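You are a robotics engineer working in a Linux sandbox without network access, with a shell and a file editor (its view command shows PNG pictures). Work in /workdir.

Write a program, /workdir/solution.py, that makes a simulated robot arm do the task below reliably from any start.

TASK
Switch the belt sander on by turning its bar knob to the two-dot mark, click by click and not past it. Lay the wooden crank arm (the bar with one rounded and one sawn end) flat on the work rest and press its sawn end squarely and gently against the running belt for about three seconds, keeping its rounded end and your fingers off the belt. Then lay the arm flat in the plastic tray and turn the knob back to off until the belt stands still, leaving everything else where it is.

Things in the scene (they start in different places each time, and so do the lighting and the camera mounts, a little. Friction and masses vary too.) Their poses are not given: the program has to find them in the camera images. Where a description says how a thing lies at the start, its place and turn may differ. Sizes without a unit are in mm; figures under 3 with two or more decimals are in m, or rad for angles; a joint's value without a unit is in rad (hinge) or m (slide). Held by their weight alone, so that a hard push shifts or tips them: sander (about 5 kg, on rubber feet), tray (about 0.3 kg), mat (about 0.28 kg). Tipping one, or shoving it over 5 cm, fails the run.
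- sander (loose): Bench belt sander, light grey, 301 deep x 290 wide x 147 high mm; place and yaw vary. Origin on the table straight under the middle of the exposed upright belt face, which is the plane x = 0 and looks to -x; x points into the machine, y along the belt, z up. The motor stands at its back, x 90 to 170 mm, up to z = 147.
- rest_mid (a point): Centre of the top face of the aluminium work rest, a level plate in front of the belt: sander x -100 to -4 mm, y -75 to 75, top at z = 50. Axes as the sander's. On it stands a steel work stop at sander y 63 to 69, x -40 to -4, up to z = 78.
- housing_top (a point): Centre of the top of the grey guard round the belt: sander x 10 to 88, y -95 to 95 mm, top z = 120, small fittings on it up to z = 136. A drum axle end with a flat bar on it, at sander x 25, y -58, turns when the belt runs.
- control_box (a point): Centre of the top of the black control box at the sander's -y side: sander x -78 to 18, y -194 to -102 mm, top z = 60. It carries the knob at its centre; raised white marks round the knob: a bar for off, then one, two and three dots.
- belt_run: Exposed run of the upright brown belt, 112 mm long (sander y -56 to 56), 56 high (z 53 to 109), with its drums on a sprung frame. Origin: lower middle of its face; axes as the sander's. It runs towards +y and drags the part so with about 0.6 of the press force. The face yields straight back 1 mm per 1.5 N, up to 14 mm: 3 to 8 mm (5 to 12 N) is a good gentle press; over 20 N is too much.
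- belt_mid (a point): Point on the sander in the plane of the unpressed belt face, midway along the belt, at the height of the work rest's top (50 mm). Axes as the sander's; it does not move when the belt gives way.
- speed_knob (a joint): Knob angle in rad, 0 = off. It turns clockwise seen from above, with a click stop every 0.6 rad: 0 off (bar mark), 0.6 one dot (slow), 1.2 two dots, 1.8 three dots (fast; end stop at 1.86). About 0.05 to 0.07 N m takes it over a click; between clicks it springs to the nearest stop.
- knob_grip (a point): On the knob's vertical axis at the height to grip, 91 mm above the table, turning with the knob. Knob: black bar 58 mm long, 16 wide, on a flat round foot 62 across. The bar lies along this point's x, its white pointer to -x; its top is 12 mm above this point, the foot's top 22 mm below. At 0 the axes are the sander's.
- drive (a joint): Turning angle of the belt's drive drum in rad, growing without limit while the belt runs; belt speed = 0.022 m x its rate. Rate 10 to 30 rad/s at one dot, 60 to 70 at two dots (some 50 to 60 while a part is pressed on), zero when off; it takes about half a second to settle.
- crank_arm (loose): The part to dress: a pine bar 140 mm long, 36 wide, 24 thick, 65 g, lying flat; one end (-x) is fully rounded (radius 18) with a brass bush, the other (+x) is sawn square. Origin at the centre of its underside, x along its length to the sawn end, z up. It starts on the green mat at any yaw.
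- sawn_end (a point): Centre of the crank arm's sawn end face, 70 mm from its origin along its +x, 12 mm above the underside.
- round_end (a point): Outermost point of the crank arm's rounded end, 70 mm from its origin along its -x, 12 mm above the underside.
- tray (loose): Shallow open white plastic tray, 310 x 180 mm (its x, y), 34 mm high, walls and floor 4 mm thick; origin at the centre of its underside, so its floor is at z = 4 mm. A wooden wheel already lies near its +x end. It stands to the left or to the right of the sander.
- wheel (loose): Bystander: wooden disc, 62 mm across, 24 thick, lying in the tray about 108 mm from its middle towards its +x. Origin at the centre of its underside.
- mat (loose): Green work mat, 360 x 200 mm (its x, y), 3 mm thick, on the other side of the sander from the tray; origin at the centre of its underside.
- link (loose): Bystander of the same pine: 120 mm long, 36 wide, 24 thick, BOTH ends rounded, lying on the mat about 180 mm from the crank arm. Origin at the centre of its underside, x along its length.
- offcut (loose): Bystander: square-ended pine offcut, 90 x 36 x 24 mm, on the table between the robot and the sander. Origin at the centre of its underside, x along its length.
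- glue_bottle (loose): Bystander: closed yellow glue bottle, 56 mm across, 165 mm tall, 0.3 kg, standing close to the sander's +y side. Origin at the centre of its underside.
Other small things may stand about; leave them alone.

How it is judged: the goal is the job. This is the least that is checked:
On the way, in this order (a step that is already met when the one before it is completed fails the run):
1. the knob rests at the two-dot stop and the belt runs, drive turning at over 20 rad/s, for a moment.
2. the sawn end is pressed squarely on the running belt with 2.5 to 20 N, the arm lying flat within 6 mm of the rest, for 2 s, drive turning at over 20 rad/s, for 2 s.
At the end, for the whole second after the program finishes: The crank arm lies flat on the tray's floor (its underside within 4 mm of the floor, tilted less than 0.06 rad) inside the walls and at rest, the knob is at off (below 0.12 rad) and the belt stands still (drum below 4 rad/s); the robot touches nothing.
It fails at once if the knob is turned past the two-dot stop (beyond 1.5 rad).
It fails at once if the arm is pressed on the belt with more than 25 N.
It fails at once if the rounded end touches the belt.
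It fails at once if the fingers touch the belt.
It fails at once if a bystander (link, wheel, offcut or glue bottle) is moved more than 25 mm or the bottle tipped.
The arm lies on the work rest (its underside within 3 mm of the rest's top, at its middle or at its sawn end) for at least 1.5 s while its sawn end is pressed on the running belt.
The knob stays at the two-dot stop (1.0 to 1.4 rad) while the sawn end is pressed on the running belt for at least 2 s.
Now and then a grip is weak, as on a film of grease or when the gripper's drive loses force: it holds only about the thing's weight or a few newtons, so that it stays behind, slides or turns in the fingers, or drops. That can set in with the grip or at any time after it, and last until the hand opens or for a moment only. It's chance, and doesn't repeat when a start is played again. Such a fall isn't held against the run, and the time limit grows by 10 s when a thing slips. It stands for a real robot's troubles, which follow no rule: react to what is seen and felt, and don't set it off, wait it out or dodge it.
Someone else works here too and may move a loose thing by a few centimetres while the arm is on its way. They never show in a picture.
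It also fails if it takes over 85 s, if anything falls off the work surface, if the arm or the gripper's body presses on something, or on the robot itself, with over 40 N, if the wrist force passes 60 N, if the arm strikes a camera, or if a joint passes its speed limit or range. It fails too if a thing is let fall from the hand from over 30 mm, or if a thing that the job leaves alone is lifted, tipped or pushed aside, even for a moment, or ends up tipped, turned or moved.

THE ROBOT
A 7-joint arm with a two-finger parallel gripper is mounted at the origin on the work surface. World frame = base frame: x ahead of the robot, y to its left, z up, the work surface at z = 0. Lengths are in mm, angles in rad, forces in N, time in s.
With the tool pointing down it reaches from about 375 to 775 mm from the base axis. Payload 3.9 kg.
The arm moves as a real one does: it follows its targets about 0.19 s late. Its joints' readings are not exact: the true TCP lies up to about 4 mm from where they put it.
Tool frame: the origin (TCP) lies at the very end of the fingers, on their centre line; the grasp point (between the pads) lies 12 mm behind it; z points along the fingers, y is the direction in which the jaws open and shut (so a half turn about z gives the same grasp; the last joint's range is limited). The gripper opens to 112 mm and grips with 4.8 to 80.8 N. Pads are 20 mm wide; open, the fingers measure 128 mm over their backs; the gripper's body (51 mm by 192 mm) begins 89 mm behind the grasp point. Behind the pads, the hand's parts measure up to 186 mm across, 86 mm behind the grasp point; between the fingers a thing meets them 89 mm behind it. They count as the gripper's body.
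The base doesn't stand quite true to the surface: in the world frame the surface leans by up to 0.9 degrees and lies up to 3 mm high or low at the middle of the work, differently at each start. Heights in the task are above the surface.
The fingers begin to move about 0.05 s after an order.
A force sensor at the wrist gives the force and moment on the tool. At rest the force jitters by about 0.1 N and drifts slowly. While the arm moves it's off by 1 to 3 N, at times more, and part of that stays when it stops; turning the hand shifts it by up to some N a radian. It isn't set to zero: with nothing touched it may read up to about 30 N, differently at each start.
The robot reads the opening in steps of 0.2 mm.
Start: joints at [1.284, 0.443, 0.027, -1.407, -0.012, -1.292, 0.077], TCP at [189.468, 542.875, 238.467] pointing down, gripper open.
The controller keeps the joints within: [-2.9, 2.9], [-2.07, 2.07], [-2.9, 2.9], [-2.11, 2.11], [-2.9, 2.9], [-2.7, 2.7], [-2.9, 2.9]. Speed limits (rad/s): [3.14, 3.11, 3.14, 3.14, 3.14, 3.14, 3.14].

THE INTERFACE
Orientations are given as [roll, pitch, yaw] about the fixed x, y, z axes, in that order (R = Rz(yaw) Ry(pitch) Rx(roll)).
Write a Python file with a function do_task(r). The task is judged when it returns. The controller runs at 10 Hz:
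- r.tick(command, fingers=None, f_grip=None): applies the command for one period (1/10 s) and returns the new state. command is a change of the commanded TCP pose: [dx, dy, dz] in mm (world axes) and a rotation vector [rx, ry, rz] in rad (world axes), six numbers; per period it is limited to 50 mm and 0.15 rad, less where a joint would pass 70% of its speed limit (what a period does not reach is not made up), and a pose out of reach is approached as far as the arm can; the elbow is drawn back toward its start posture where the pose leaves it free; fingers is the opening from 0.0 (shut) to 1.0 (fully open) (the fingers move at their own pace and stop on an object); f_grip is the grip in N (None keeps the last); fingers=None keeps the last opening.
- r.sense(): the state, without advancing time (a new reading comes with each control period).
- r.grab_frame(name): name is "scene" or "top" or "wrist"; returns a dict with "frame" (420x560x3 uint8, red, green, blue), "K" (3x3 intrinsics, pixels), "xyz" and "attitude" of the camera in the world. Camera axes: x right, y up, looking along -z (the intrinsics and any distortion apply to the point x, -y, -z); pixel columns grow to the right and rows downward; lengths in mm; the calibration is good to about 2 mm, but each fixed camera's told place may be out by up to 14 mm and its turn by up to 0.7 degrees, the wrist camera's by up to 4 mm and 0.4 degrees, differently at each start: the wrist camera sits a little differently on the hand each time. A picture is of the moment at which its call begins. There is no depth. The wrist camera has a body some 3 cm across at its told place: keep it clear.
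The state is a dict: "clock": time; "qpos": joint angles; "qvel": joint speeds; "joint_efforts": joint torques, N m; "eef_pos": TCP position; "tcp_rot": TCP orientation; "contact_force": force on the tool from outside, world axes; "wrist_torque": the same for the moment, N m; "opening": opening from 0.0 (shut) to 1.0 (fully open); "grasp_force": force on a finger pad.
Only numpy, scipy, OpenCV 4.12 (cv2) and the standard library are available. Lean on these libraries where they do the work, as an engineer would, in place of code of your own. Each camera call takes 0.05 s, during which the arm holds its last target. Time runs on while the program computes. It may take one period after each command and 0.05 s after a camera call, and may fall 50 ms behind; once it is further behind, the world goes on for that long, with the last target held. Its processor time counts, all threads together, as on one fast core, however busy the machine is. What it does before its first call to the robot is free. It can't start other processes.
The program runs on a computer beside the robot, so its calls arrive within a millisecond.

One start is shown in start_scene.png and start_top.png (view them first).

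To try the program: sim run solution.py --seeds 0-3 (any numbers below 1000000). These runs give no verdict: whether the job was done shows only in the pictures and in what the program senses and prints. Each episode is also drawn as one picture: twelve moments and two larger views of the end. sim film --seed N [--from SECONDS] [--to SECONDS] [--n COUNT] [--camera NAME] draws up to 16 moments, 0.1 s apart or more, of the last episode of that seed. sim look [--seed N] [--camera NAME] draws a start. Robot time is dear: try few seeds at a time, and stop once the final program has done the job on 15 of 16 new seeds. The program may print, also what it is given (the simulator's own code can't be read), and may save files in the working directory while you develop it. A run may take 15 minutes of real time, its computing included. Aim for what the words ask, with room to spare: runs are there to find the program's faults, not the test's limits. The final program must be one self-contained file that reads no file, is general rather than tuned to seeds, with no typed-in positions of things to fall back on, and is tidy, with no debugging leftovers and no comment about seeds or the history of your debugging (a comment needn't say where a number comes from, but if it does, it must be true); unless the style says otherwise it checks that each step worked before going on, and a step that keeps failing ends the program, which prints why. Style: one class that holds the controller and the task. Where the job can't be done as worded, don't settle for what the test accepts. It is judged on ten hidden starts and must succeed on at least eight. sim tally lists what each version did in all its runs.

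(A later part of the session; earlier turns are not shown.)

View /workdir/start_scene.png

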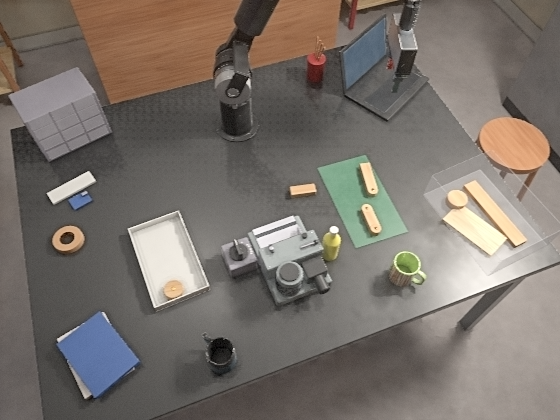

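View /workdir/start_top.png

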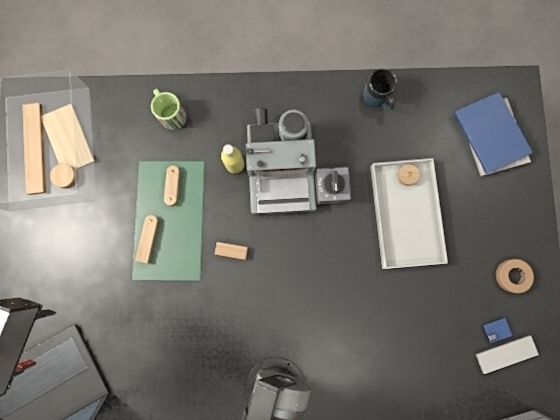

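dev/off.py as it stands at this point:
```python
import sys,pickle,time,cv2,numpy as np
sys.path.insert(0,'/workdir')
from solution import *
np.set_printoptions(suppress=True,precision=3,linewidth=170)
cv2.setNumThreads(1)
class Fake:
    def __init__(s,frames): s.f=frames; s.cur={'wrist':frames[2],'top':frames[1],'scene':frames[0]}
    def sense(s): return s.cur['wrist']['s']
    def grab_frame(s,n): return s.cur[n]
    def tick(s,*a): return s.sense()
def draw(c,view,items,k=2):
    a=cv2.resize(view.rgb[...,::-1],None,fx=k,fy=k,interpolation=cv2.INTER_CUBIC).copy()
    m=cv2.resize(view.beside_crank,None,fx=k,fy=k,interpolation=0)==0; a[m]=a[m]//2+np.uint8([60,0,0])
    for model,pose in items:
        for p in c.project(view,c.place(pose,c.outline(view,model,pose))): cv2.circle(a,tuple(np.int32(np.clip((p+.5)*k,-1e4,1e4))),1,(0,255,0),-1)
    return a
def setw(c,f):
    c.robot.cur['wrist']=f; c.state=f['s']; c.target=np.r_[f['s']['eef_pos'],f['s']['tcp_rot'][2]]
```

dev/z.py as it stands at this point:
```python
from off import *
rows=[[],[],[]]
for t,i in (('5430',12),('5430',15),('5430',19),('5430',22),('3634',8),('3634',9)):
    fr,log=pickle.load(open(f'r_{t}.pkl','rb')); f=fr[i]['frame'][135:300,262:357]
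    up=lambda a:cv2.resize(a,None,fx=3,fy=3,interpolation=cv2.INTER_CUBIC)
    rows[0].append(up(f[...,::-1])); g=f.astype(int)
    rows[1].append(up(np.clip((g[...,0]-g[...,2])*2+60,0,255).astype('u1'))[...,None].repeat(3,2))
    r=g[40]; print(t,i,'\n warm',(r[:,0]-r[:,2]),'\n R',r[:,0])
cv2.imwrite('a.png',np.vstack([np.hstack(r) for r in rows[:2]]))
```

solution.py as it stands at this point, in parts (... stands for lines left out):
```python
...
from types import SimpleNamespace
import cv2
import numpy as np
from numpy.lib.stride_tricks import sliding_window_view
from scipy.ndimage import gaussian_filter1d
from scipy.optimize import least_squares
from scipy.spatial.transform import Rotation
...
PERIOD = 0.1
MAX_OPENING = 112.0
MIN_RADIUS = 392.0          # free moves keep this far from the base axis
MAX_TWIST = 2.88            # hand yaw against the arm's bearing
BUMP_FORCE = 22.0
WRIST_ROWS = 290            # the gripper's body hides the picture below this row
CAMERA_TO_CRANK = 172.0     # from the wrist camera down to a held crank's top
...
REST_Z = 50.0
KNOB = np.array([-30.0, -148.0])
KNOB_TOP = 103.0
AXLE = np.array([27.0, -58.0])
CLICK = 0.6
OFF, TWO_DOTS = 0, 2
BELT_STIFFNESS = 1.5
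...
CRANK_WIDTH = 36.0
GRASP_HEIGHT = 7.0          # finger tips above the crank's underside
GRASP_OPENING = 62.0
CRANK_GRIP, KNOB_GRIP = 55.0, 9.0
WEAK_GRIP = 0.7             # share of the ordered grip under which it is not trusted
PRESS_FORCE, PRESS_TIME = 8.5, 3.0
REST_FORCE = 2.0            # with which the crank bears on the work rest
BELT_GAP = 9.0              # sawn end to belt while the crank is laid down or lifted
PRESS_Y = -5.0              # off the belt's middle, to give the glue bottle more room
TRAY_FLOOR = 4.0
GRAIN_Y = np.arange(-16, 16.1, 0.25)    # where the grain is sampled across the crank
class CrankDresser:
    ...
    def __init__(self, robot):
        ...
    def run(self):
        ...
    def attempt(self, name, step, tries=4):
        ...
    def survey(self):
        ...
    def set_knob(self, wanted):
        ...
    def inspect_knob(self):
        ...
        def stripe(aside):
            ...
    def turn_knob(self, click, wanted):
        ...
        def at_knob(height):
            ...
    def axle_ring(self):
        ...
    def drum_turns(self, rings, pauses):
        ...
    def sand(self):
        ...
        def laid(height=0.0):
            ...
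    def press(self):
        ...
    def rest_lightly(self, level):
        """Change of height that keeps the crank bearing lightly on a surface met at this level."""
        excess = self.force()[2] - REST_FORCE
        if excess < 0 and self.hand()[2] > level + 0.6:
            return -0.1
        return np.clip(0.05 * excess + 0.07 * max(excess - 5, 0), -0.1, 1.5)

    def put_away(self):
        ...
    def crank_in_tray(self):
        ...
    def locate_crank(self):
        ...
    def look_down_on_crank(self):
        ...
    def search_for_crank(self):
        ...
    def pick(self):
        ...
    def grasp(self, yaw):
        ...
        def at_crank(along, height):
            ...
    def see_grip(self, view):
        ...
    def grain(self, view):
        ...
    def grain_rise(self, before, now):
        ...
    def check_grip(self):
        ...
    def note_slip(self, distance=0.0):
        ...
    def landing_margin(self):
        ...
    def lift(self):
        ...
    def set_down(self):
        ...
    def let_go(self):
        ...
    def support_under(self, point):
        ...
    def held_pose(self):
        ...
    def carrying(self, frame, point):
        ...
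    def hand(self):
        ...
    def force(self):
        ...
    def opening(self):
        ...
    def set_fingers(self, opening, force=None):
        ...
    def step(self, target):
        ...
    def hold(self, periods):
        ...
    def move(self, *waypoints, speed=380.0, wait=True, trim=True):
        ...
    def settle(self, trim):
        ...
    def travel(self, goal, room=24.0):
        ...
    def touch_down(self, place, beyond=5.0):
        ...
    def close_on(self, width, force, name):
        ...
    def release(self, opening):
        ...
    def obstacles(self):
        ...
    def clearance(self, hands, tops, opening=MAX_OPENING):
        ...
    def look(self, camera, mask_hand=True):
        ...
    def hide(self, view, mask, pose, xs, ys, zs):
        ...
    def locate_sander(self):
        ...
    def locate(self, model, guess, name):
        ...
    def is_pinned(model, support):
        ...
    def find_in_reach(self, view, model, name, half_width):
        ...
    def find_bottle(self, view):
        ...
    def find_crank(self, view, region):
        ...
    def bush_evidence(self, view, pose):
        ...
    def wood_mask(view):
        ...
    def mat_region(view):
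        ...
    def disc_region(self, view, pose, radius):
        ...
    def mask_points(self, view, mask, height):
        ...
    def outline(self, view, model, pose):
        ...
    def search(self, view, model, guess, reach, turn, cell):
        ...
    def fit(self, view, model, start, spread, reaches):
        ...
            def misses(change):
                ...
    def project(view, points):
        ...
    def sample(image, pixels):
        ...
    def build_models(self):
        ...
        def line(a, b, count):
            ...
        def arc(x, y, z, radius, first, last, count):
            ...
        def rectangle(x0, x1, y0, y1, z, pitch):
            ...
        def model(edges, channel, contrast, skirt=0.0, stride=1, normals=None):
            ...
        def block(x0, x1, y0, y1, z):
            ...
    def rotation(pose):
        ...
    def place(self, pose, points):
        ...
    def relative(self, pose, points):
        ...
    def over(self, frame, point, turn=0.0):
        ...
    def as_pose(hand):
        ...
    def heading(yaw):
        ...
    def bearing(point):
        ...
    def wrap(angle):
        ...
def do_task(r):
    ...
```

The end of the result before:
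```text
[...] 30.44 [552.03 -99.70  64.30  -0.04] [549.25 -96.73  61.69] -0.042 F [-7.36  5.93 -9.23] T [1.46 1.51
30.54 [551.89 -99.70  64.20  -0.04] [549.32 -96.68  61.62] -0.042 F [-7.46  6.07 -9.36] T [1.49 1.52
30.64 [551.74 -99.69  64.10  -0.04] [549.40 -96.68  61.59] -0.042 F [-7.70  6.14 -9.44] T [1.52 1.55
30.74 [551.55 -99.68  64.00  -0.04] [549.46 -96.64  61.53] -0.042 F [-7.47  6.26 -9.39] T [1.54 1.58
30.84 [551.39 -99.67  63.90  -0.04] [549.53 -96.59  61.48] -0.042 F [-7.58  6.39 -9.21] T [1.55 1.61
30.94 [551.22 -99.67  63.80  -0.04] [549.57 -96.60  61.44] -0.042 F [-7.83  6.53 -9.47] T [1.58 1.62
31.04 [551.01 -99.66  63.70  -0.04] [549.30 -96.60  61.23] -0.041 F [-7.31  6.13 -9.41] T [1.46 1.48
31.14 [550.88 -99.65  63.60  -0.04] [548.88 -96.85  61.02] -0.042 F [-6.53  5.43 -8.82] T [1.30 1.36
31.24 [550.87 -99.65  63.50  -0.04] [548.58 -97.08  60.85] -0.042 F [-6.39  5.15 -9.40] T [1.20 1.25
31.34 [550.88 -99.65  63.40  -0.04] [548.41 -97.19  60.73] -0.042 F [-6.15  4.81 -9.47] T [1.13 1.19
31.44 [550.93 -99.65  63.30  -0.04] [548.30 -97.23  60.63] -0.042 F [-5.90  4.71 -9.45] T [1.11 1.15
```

```bash
cd /workdir; python3 - <<'E'
s=open('solution.py').read()
a='''            return -0.1
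'''
assert s.count(a)==1
s=s.replace(a,'''            return -0.1 - 0.3 * max(self.target[2] - level - 1.5, 0)
''')
s=s.replace("0.07 * max(excess - 5, 0), -0.1, 1.5)","0.04 * max(excess - 5, 0), -0.1, 1.0)")
open('solution.py','w').write(s)
E
cd dev; cat > z.py <<'E'
from off import *
ims=[]
for t in ('4423','8718'):
    fr,log=pickle.load(open(f'r_{t}.pkl','rb')); c=CrankDresser(Fake(fr))
    i=[k for k,f in enumerate(fr) if f['grip'] is not None][-1]; f=fr[i]; setw(c,f); c.grip=f['grip']; c.mount_shift=f['mount']; v=c.look('wrist')
    p,s=c.fit(v,c.crank_model,c.held_pose(),[10,2,8,0,0,.05],(16,8,3,2)); print(p-c.held_pose(),s)
    ims.append(np.hstack([draw(c,v,[(c.crank_model,p)],3)[200:900,700:1200],cv2.resize(np.clip(v.warm*2+60,0,255).astype('u1'),None,fx=3,fy=3)[200:900,700:1200,None].repeat(3,2)]))
cv2.imwrite('a.png',np.hstack(ims))
E
python3 z.py
```

View /workdir/dev/a.png

```text
[-0.562 -0.103  0.111  0.     0.    -0.001] [1.    0.727 0.3     nan]
[-0.734 -0.982 -3.649  0.     0.    -0.002] [1.  1.  0.5 nan]
```

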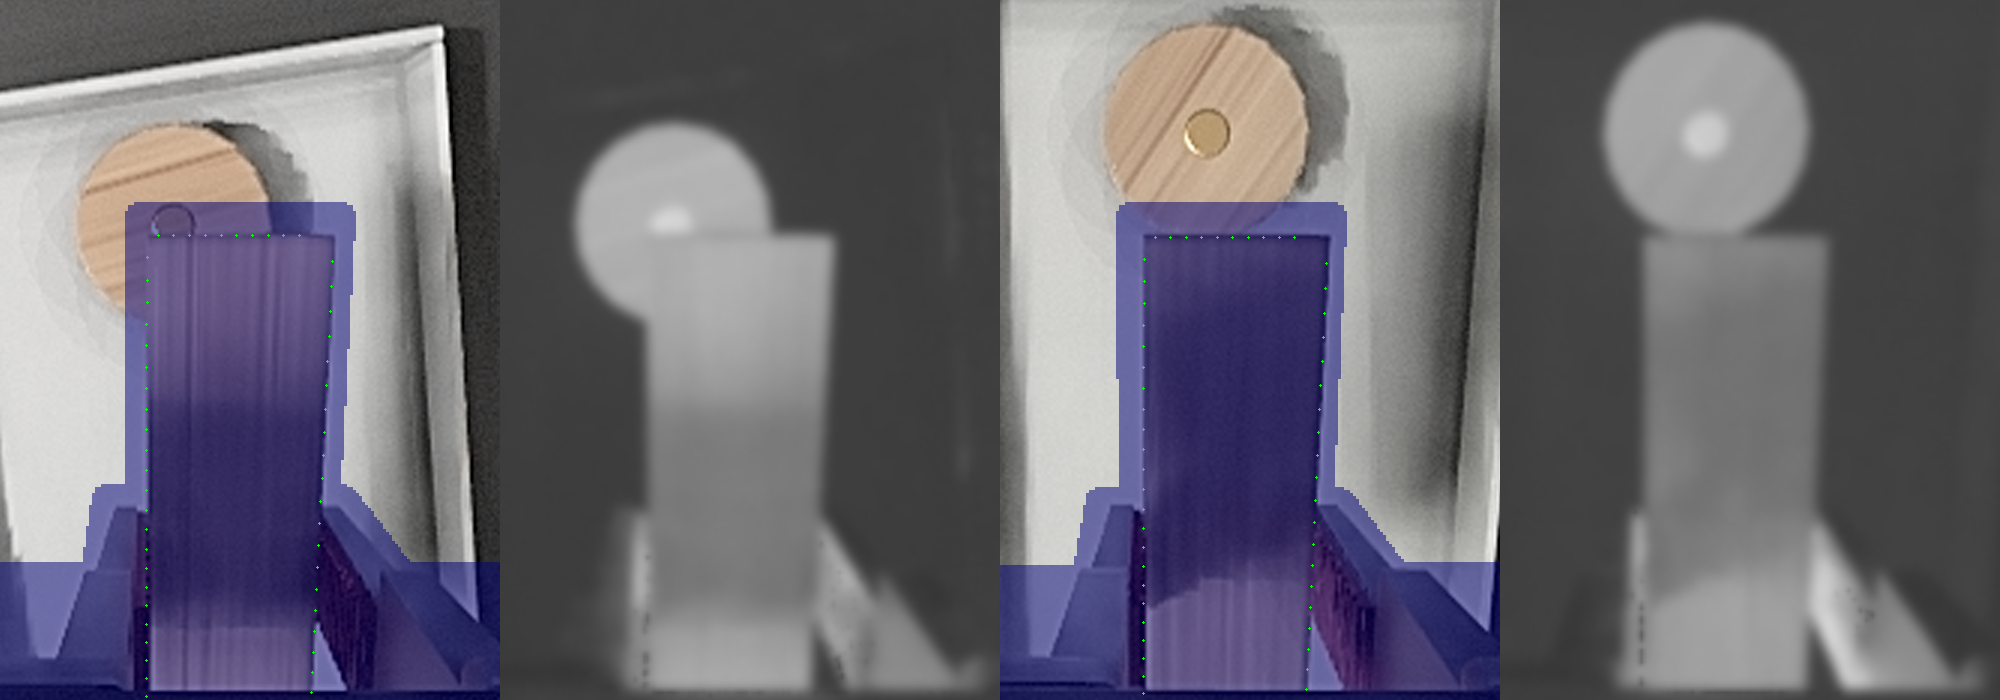

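```bash
cd /workdir/dev; cat > z.py <<'E'
from off import *
import glob
R=[]
for p in sorted(glob.glob('r_*.pkl')):
    fr,log=pickle.load(open(p,'rb')); c=CrankDresser(Fake(fr))
    for i,f in enumerate(fr):
        if f['name']=='wrist' and f['grip'] is None and len(f.get('fits',[]))==2 and f['fits'][0][0]=='crank_model':
            setw(c,f); c.grip=None; c.mount_shift=f['mount']; v=c.look('wrist'); h=cv2.cvtColor(v.rgb,cv2.COLOR_RGB2HSV)
            q=c.sample(h,c.project(v,c.place(f['fits'][0][1],[[[x,y,24] for x in range(-40,41,4) for y in (-10,0,10)]])))[0]
            ar=[int((cv2.morphologyEx(cv2.inRange(h,(8,40,V),(22,175,255))&v.free,cv2.MORPH_OPEN,np.ones((3,3),'u1'))>0).sum()) for V in (90,65)]
            R.append([*np.percentile(q,5,axis=0),*np.percentile(q,95,axis=0)[:2],ar[1]-ar[0]])
R=np.array(R); print('H5 S5 V5 H95 S95 extra'); print(len(R),np.percentile(R,[0,5,50,95,100],axis=0))
E
python3 z.py
```

```text
H5 S5 V5 H95 S95 extra
72 [[  13.      54.     152.2     14.      61.       0.   ]
 [  13.595   54.595  159.595   14.      62.      19.2  ]
 [  15.      63.     208.6     15.      70.     196.   ]
 [  16.      66.45   229.045   17.      78.89  1011.85 ]
 [  16.1     70.     242.      17.9     82.9   2652.   ]]
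```

```bash
cd /workdir; awk 'length>105' solution.py; sim run solution.py --seeds 400-415 | grep -v "survey: done\|switch on: done\|sand: done\|away: done" | sed 's/(forces.*limit)//'
```

```text
seed 400: ran (57.09 s, 0.09 s of it while the program computed)
  peaks : {'wrist_N': 17.0, 'joint_speed': 0.38}
  printed:
     23.5 s  sand: the crank was not held true, so it was laid down for a new grip
    Pressed with 8.0 N; the belt dragged with 4.3 N.
     55.7 s  switch off: done
    Job done.
seed 401: ran (50.45 s, 0.1 s of it while the program computed)
  peaks : {'wrist_N': 17.87, 'joint_speed': 0.49}
  printed:
    Pressed with 7.7 N; the belt dragged with 4.7 N.
     49.1 s  switch off: done
    Job done.
seed 402: ran (50.03 s, 0.13 s of it while the program computed)
  peaks : {'wrist_N': 14.52, 'joint_speed': 0.43}
  printed:
    Pressed with 7.4 N; the belt dragged with 3.5 N.
     48.7 s  switch off: done
    Job done.
seed 403: ran (59.88 s, 0.07 s of it while the program computed)
  peaks : {'wrist_N': 16.85, 'joint_speed': 0.52}
  printed:
     22.1 s  sand: the crank slipped in the fingers, so it was laid back
    Pressed with 7.7 N; the belt dragged with 4.2 N.
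     58.5 s  switch off: done
    Job done.
seed 404: ran (50.0 s)
  peaks : {'wrist_N': 16.72, 'joint_speed': 0.38}
  printed:
    Pressed with 7.9 N; the belt dragged with 4.0 N.
     48.6 s  switch off: done
    Job done.
seed 405: ran (53.28 s, 0.08 s of it while the program computed)
  peaks : {'wrist_N': 21.76, 'joint_speed': 0.5}
  printed:
    Pressed with 8.9 N; the belt dragged with 5.5 N.
     51.9 s  switch off: done
    Job done.
seed 406: ran (51.29 s, 0.09 s of it while the program computed)
  peaks : {'wrist_N': 15.33, 'joint_speed': 0.52}
  printed:
    Pressed with 7.7 N; the belt dragged with 4.6 N.
     49.9 s  switch off: done
    Job done.
seed 407: ran (49.83 s, 0.12 s of it while the program computed)
  peaks : {'wrist_N': 16.98, 'joint_speed': 0.38}
  printed:
    Pressed with 7.5 N; the belt dragged with 3.8 N.
     48.5 s  switch off: done
    Job done.
seed 408: ran (65.16 s, 0.06 s of it while the program computed)
  peaks : {'wrist_N': 17.4, 'joint_speed': 0.41}
  printed:
    Pressed with 8.2 N; the belt dragged with 3.0 N.
     63.8 s  switch off: done
    Job done.
seed 409: ran (51.73 s, 0.12 s of it while the program computed)
  peaks : {'wrist_N': 17.25, 'joint_speed': 0.38}
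  printed:
    Pressed with 7.2 N; the belt dragged with 3.6 N.
     50.4 s  switch off: done
    Job done.
seed 410: ran (51.36 s, 0.06 s of it while the program computed)
  peaks : {'wrist_N': 15.86, 'joint_speed': 0.38}
  printed:
    Pressed with 7.6 N; the belt dragged with 3.8 N.
     50.0 s  switch off: done
    Job done.
seed 411: ran (58.25 s, 0.05 s of it while the program computed)
  peaks : {'wrist_N': 28.59, 'joint_speed': 0.39}
  printed:
     21.7 s  sand: the crank slipped in the fingers, so it was laid back
    Pressed with 8.0 N; the belt dragged with 4.7 N.
     56.9 s  switch off: done
    Job done.
seed 412: ran (63.43 s, 0.07 s of it while the program computed)
  peaks : {'wrist_N': 16.93, 'joint_speed': 0.38}
  printed:
     23.2 s  sand: the crank slipped in the fingers, so it was laid back
    Pressed with 6.9 N; the belt dragged with 3.4 N.
     62.1 s  switch off: done
    Job done.
seed 413: ran (54.87 s, 0.17 s of it while the program computed)
  peaks : {'wrist_N': 18.72, 'joint_speed': 0.38}
  printed:
    Pressed with 9.1 N; the belt dragged with 5.1 N.
     53.5 s  switch off: done
    Job done.
seed 414: ran (51.53 s, 0.12 s of it while the program computed)
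  peaks : {'wrist_N': 17.18, 'joint_speed': 0.51}
  printed:
    Pressed with 7.1 N; the belt dragged with 3.3 N.
     50.2 s  switch off: done
    Job done.
seed 415: ran (51.3 s, 0.1 s of it while the program computed)
  peaks : {'wrist_N': 17.67, 'joint_speed': 0.38}
  printed:
    Pressed with 8.3 N; the belt dragged with 4.2 N.
     50.0 s  switch off: done
    Job done.
seed 400 drawn, picture: /workdir/pics/film_59_400.png
seed 401 drawn, picture: /workdir/pics/film_59_401.png
seed 402 drawn, picture: /workdir/pics/film_59_402.png
seed 403 drawn, picture: /workdir/pics/film_59_403.png
seed 404 drawn, picture: /workdir/pics/film_59_404.png
seed 405 drawn, picture: /workdir/pics/film_59_405.png
seed 406 drawn, picture: /workdir/pics/film_59_406.png
seed 407 drawn, picture: /workdir/pics/film_59_407.png
seed 408 drawn, picture: /workdir/pics/film_59_408.png
seed 409 drawn, picture: /workdir/pics/film_59_409.png
seed 410 drawn, picture: /workdir/pics/film_59_410.png
seed 411 drawn, picture: /workdir/pics/film_59_411.png
seed 412 drawn, picture: /workdir/pics/film_59_412.png
seed 413 drawn, picture: /workdir/pics/film_59_413.png
seed 414 drawn, picture: /workdir/pics/film_59_414.png
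seed 415 drawn, picture: /workdir/pics/film_59_415.png
16 run
```

```bash
cd /workdir; python3 - <<'E'
import cv2,numpy as np
A=[];B=[]
for s in range(400,416):
    im=cv2.imread(f'pics/film_59_{s}.png')
    a=cv2.resize(np.hstack([im[675:1125,130:600],im[745:1045,680:1130].repeat(1,0)[:300].copy() if 0 else cv2.resize(im[745:1045,680:1130],(675,450))]),None,fx=.42,fy=.42,interpolation=cv2.INTER_AREA)
    cv2.putText(a,str(s),(2,185),0,.6,(0,0,255),2); A.append(a)
    f,l=im[0:225,0:300],im[450:675,900:1200]
    g=lambda x:cv2.cvtColor(x,cv2.COLOR_BGR2GRAY)
    B.append(cv2.resize(np.dstack([g(l),g(l),g(f)])[60:190,40:260],None,fx=2,fy=2,interpolation=cv2.INTER_CUBIC))
grid=lambda L:np.vstack([np.hstack(L[i:i+4]) for i in range(0,16,4)])
cv2.imwrite('dev/a.png',grid(A)); cv2.imwrite('dev/b.png',grid(B))
E
sim film --seed 411 --from 17 --to 39 --n 16 --camera wrist; sim tally solution.py | tail -8
```

View /workdir/dev/a.png

View /workdir/dev/b.png

```text
picture: /workdir/pics/part_0_411.png
version 8, dev/run.py: 2 runs, on seeds 11,16; peak wrist force 16 N, highest fall 0 mm, largest shift of a thing to be left alone 0 mm
version 9, dev/run.py: 3 runs, on seeds 19-21; peak wrist force 39 N, highest fall 0 mm, largest shift of a thing to be left alone 13 mm
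version 10, dev/run.py: 1 runs, on seeds 22; peak wrist force 17 N, highest fall 58 mm, largest shift of a thing to be left alone 0 mm
version 11, dev/run.py: 1 runs, on seeds 2; peak wrist force 17 N, highest fall 0 mm, largest shift of a thing to be left alone 0 mm
version 12, solution.py: 8 runs, on seeds 300-307; peak wrist force 29 N, highest fall 0 mm, largest shift of a thing to be left alone 0 mm
version 13, dev/run.py: 3 runs, on seeds 303-304,307; peak wrist force 28 N, highest fall 0 mm, largest shift of a thing to be left alone 0 mm
version 14, dev/run.py: 1 runs, on seeds 303; peak wrist force 20 N, highest fall 0 mm, largest shift of a thing to be left alone 0 mm
version 15, solution.py as it stands: 16 runs, on seeds 400-415; peak wrist force 29 N, highest fall 0 mm, largest shift of a thing to be left alone 0 mm
```

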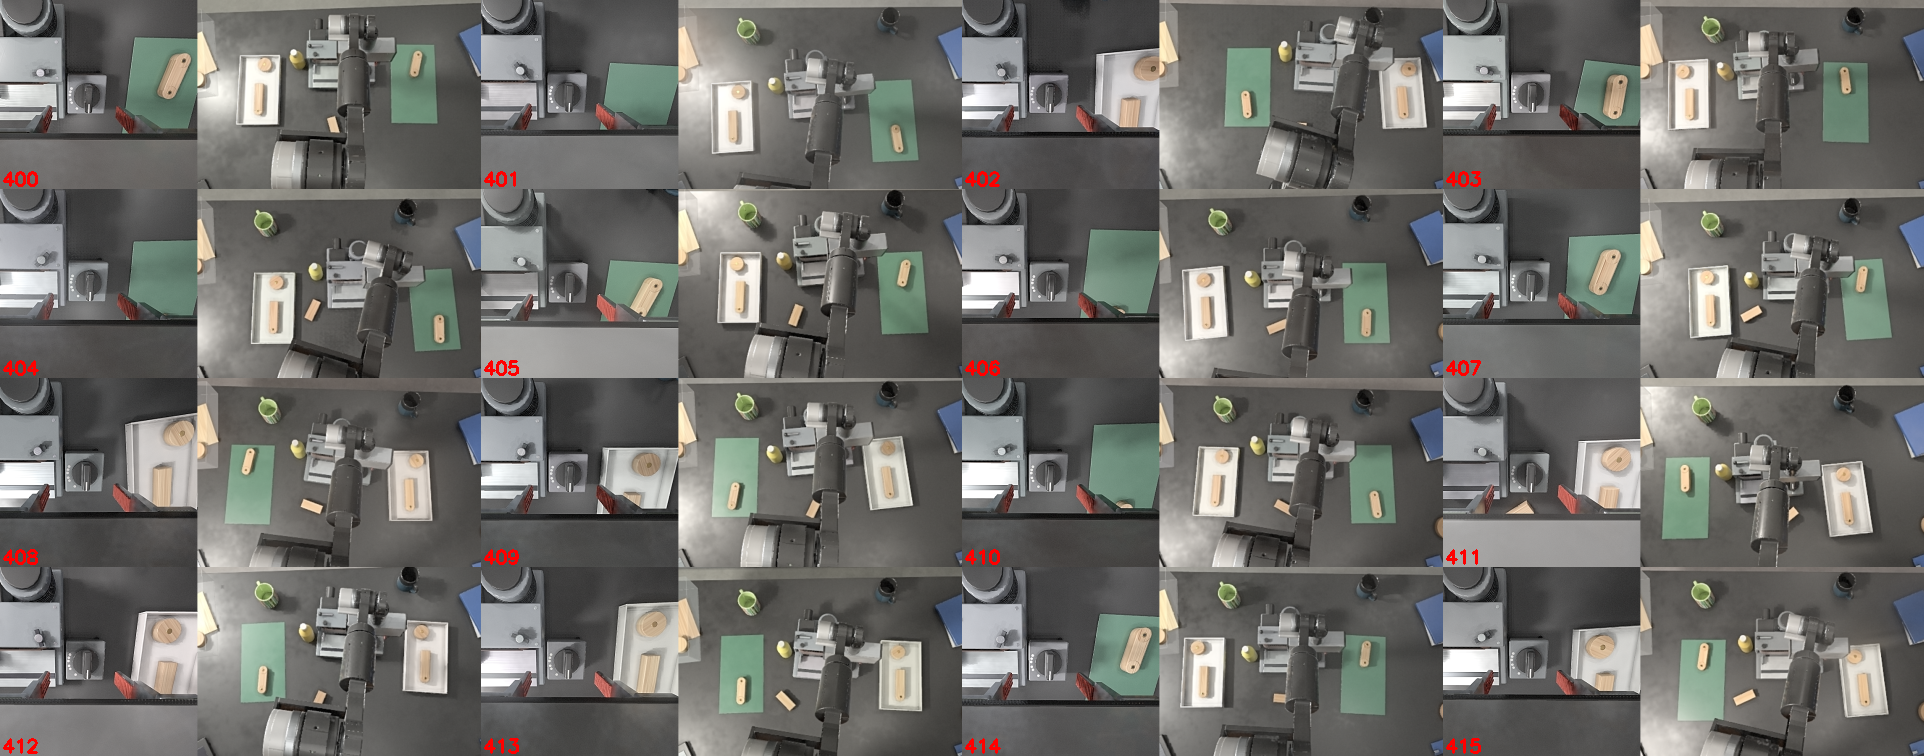

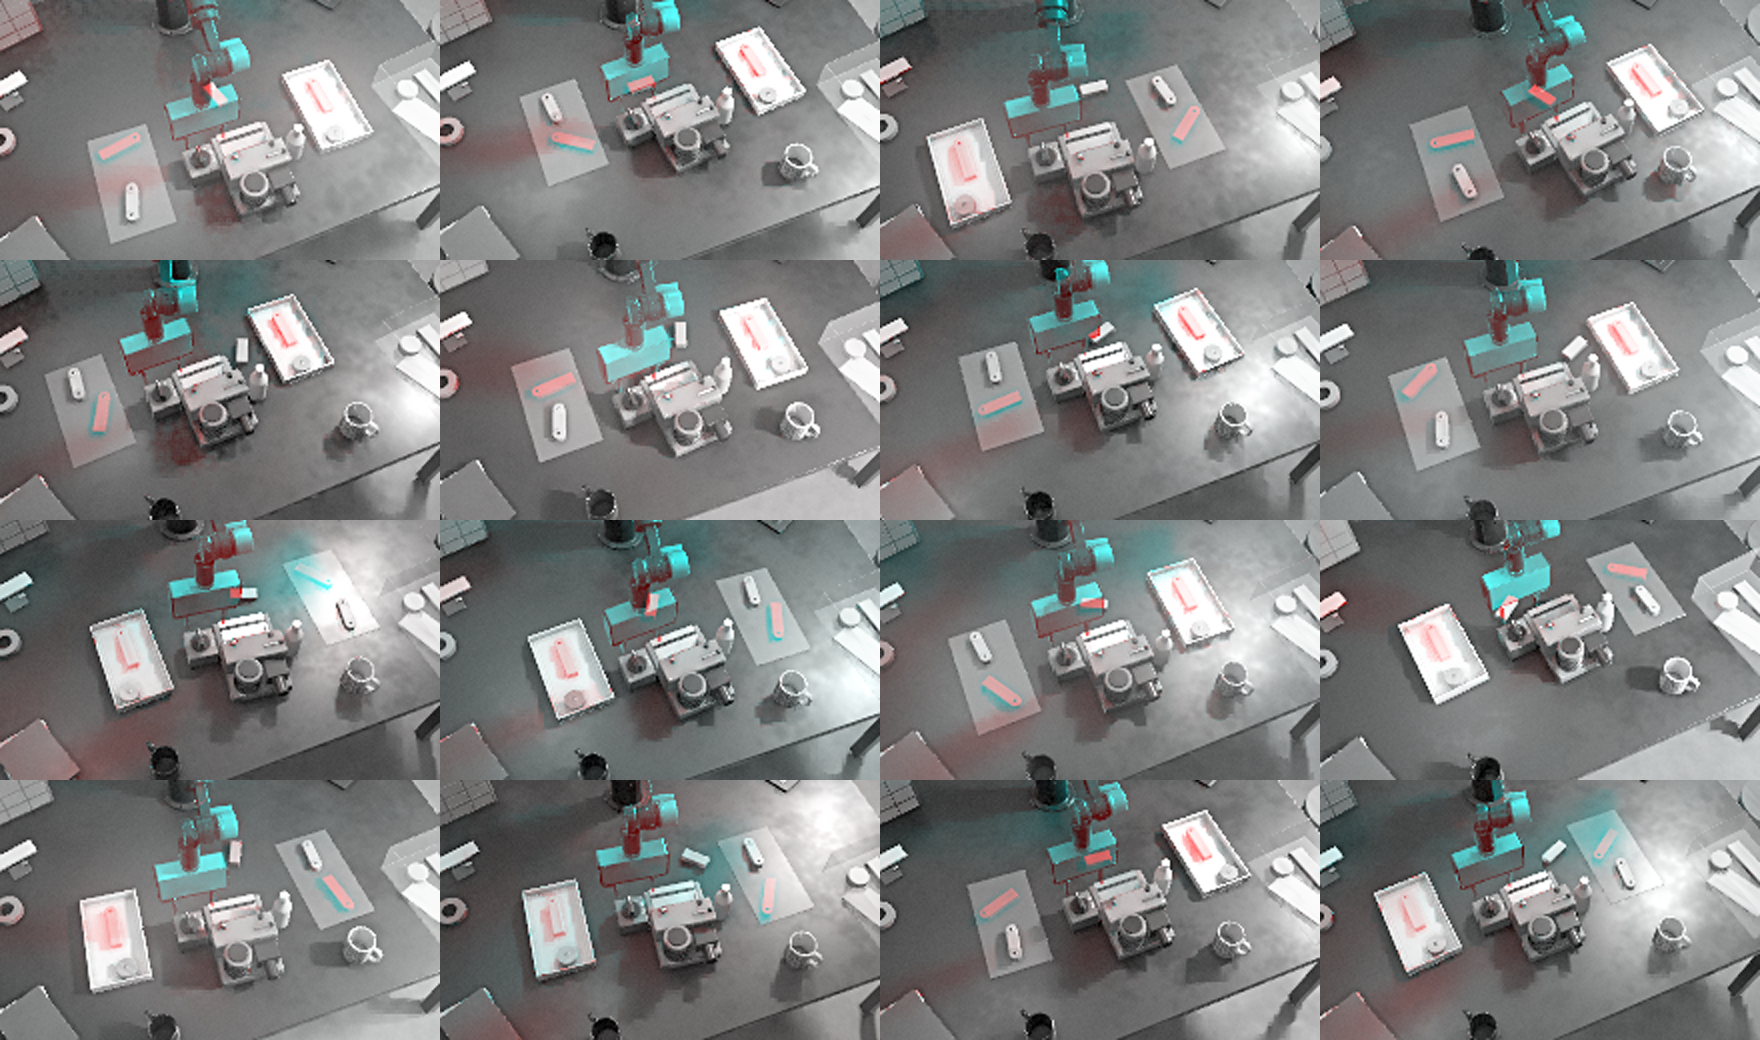

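View /workdir/pics/part_0_411.png

```bash
cd /workdir && sim tally | tail -60; python3 -c "import ast;ast.parse(open('solution.py').read());print('parses')"; wc -l solution.py; grep -n -i -E "seed|debug|open\(|imwrite" solution.py
```

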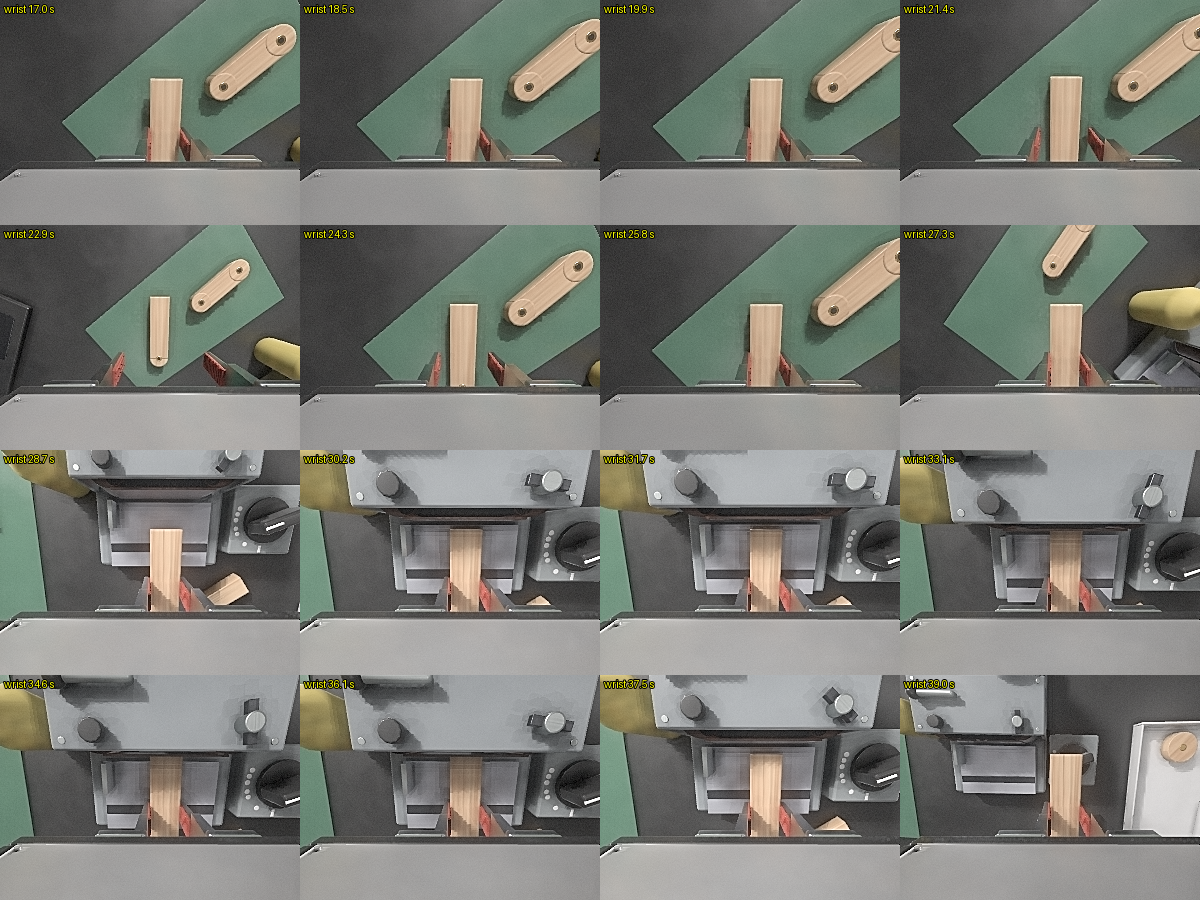

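```text
versions 1-3: 5 runs
version 4, dev/run.py: 1 runs, on seeds 0; peak wrist force 42 N, highest fall 0 mm, largest shift of a thing to be left alone 0 mm
version 5, dev/run.py: 4 runs, on seeds 1-4; peak wrist force 27 N, highest fall 0 mm, largest shift of a thing to be left alone 0 mm
version 6, dev/run.py: 6 runs, on seeds 5-10; peak wrist force 60 N, highest fall 0 mm, largest shift of a thing to be left alone 0 mm
version 7, dev/run.py: 8 runs, on seeds 11-18; peak wrist force 37 N, highest fall 0 mm, largest shift of a thing to be left alone 0 mm
version 8, dev/run.py: 2 runs, on seeds 11,16; peak wrist force 16 N, highest fall 0 mm, largest shift of a thing to be left alone 0 mm
version 9, dev/run.py: 3 runs, on seeds 19-21; peak wrist force 39 N, highest fall 0 mm, largest shift of a thing to be left alone 13 mm
version 10, dev/run.py: 1 runs, on seeds 22; peak wrist force 17 N, highest fall 58 mm, largest shift of a thing to be left alone 0 mm
version 11, dev/run.py: 1 runs, on seeds 2; peak wrist force 17 N, highest fall 0 mm, largest shift of a thing to be left alone 0 mm
version 12, solution.py: 8 runs, on seeds 300-307; peak wrist force 29 N, highest fall 0 mm, largest shift of a thing to be left alone 0 mm
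version 13, dev/run.py: 3 runs, on seeds 303-304,307; peak wrist force 28 N, highest fall 0 mm, largest shift of a thing to be left alone 0 mm
version 14, dev/run.py: 1 runs, on seeds 303; peak wrist force 20 N, highest fall 0 mm, largest shift of a thing to be left alone 0 mm
version 15, solution.py as it stands: 16 runs, on seeds 400-415; peak wrist force 29 N, highest fall 0 mm, largest shift of a thing to be left alone 0 mm
parses
1007 solution.py
```

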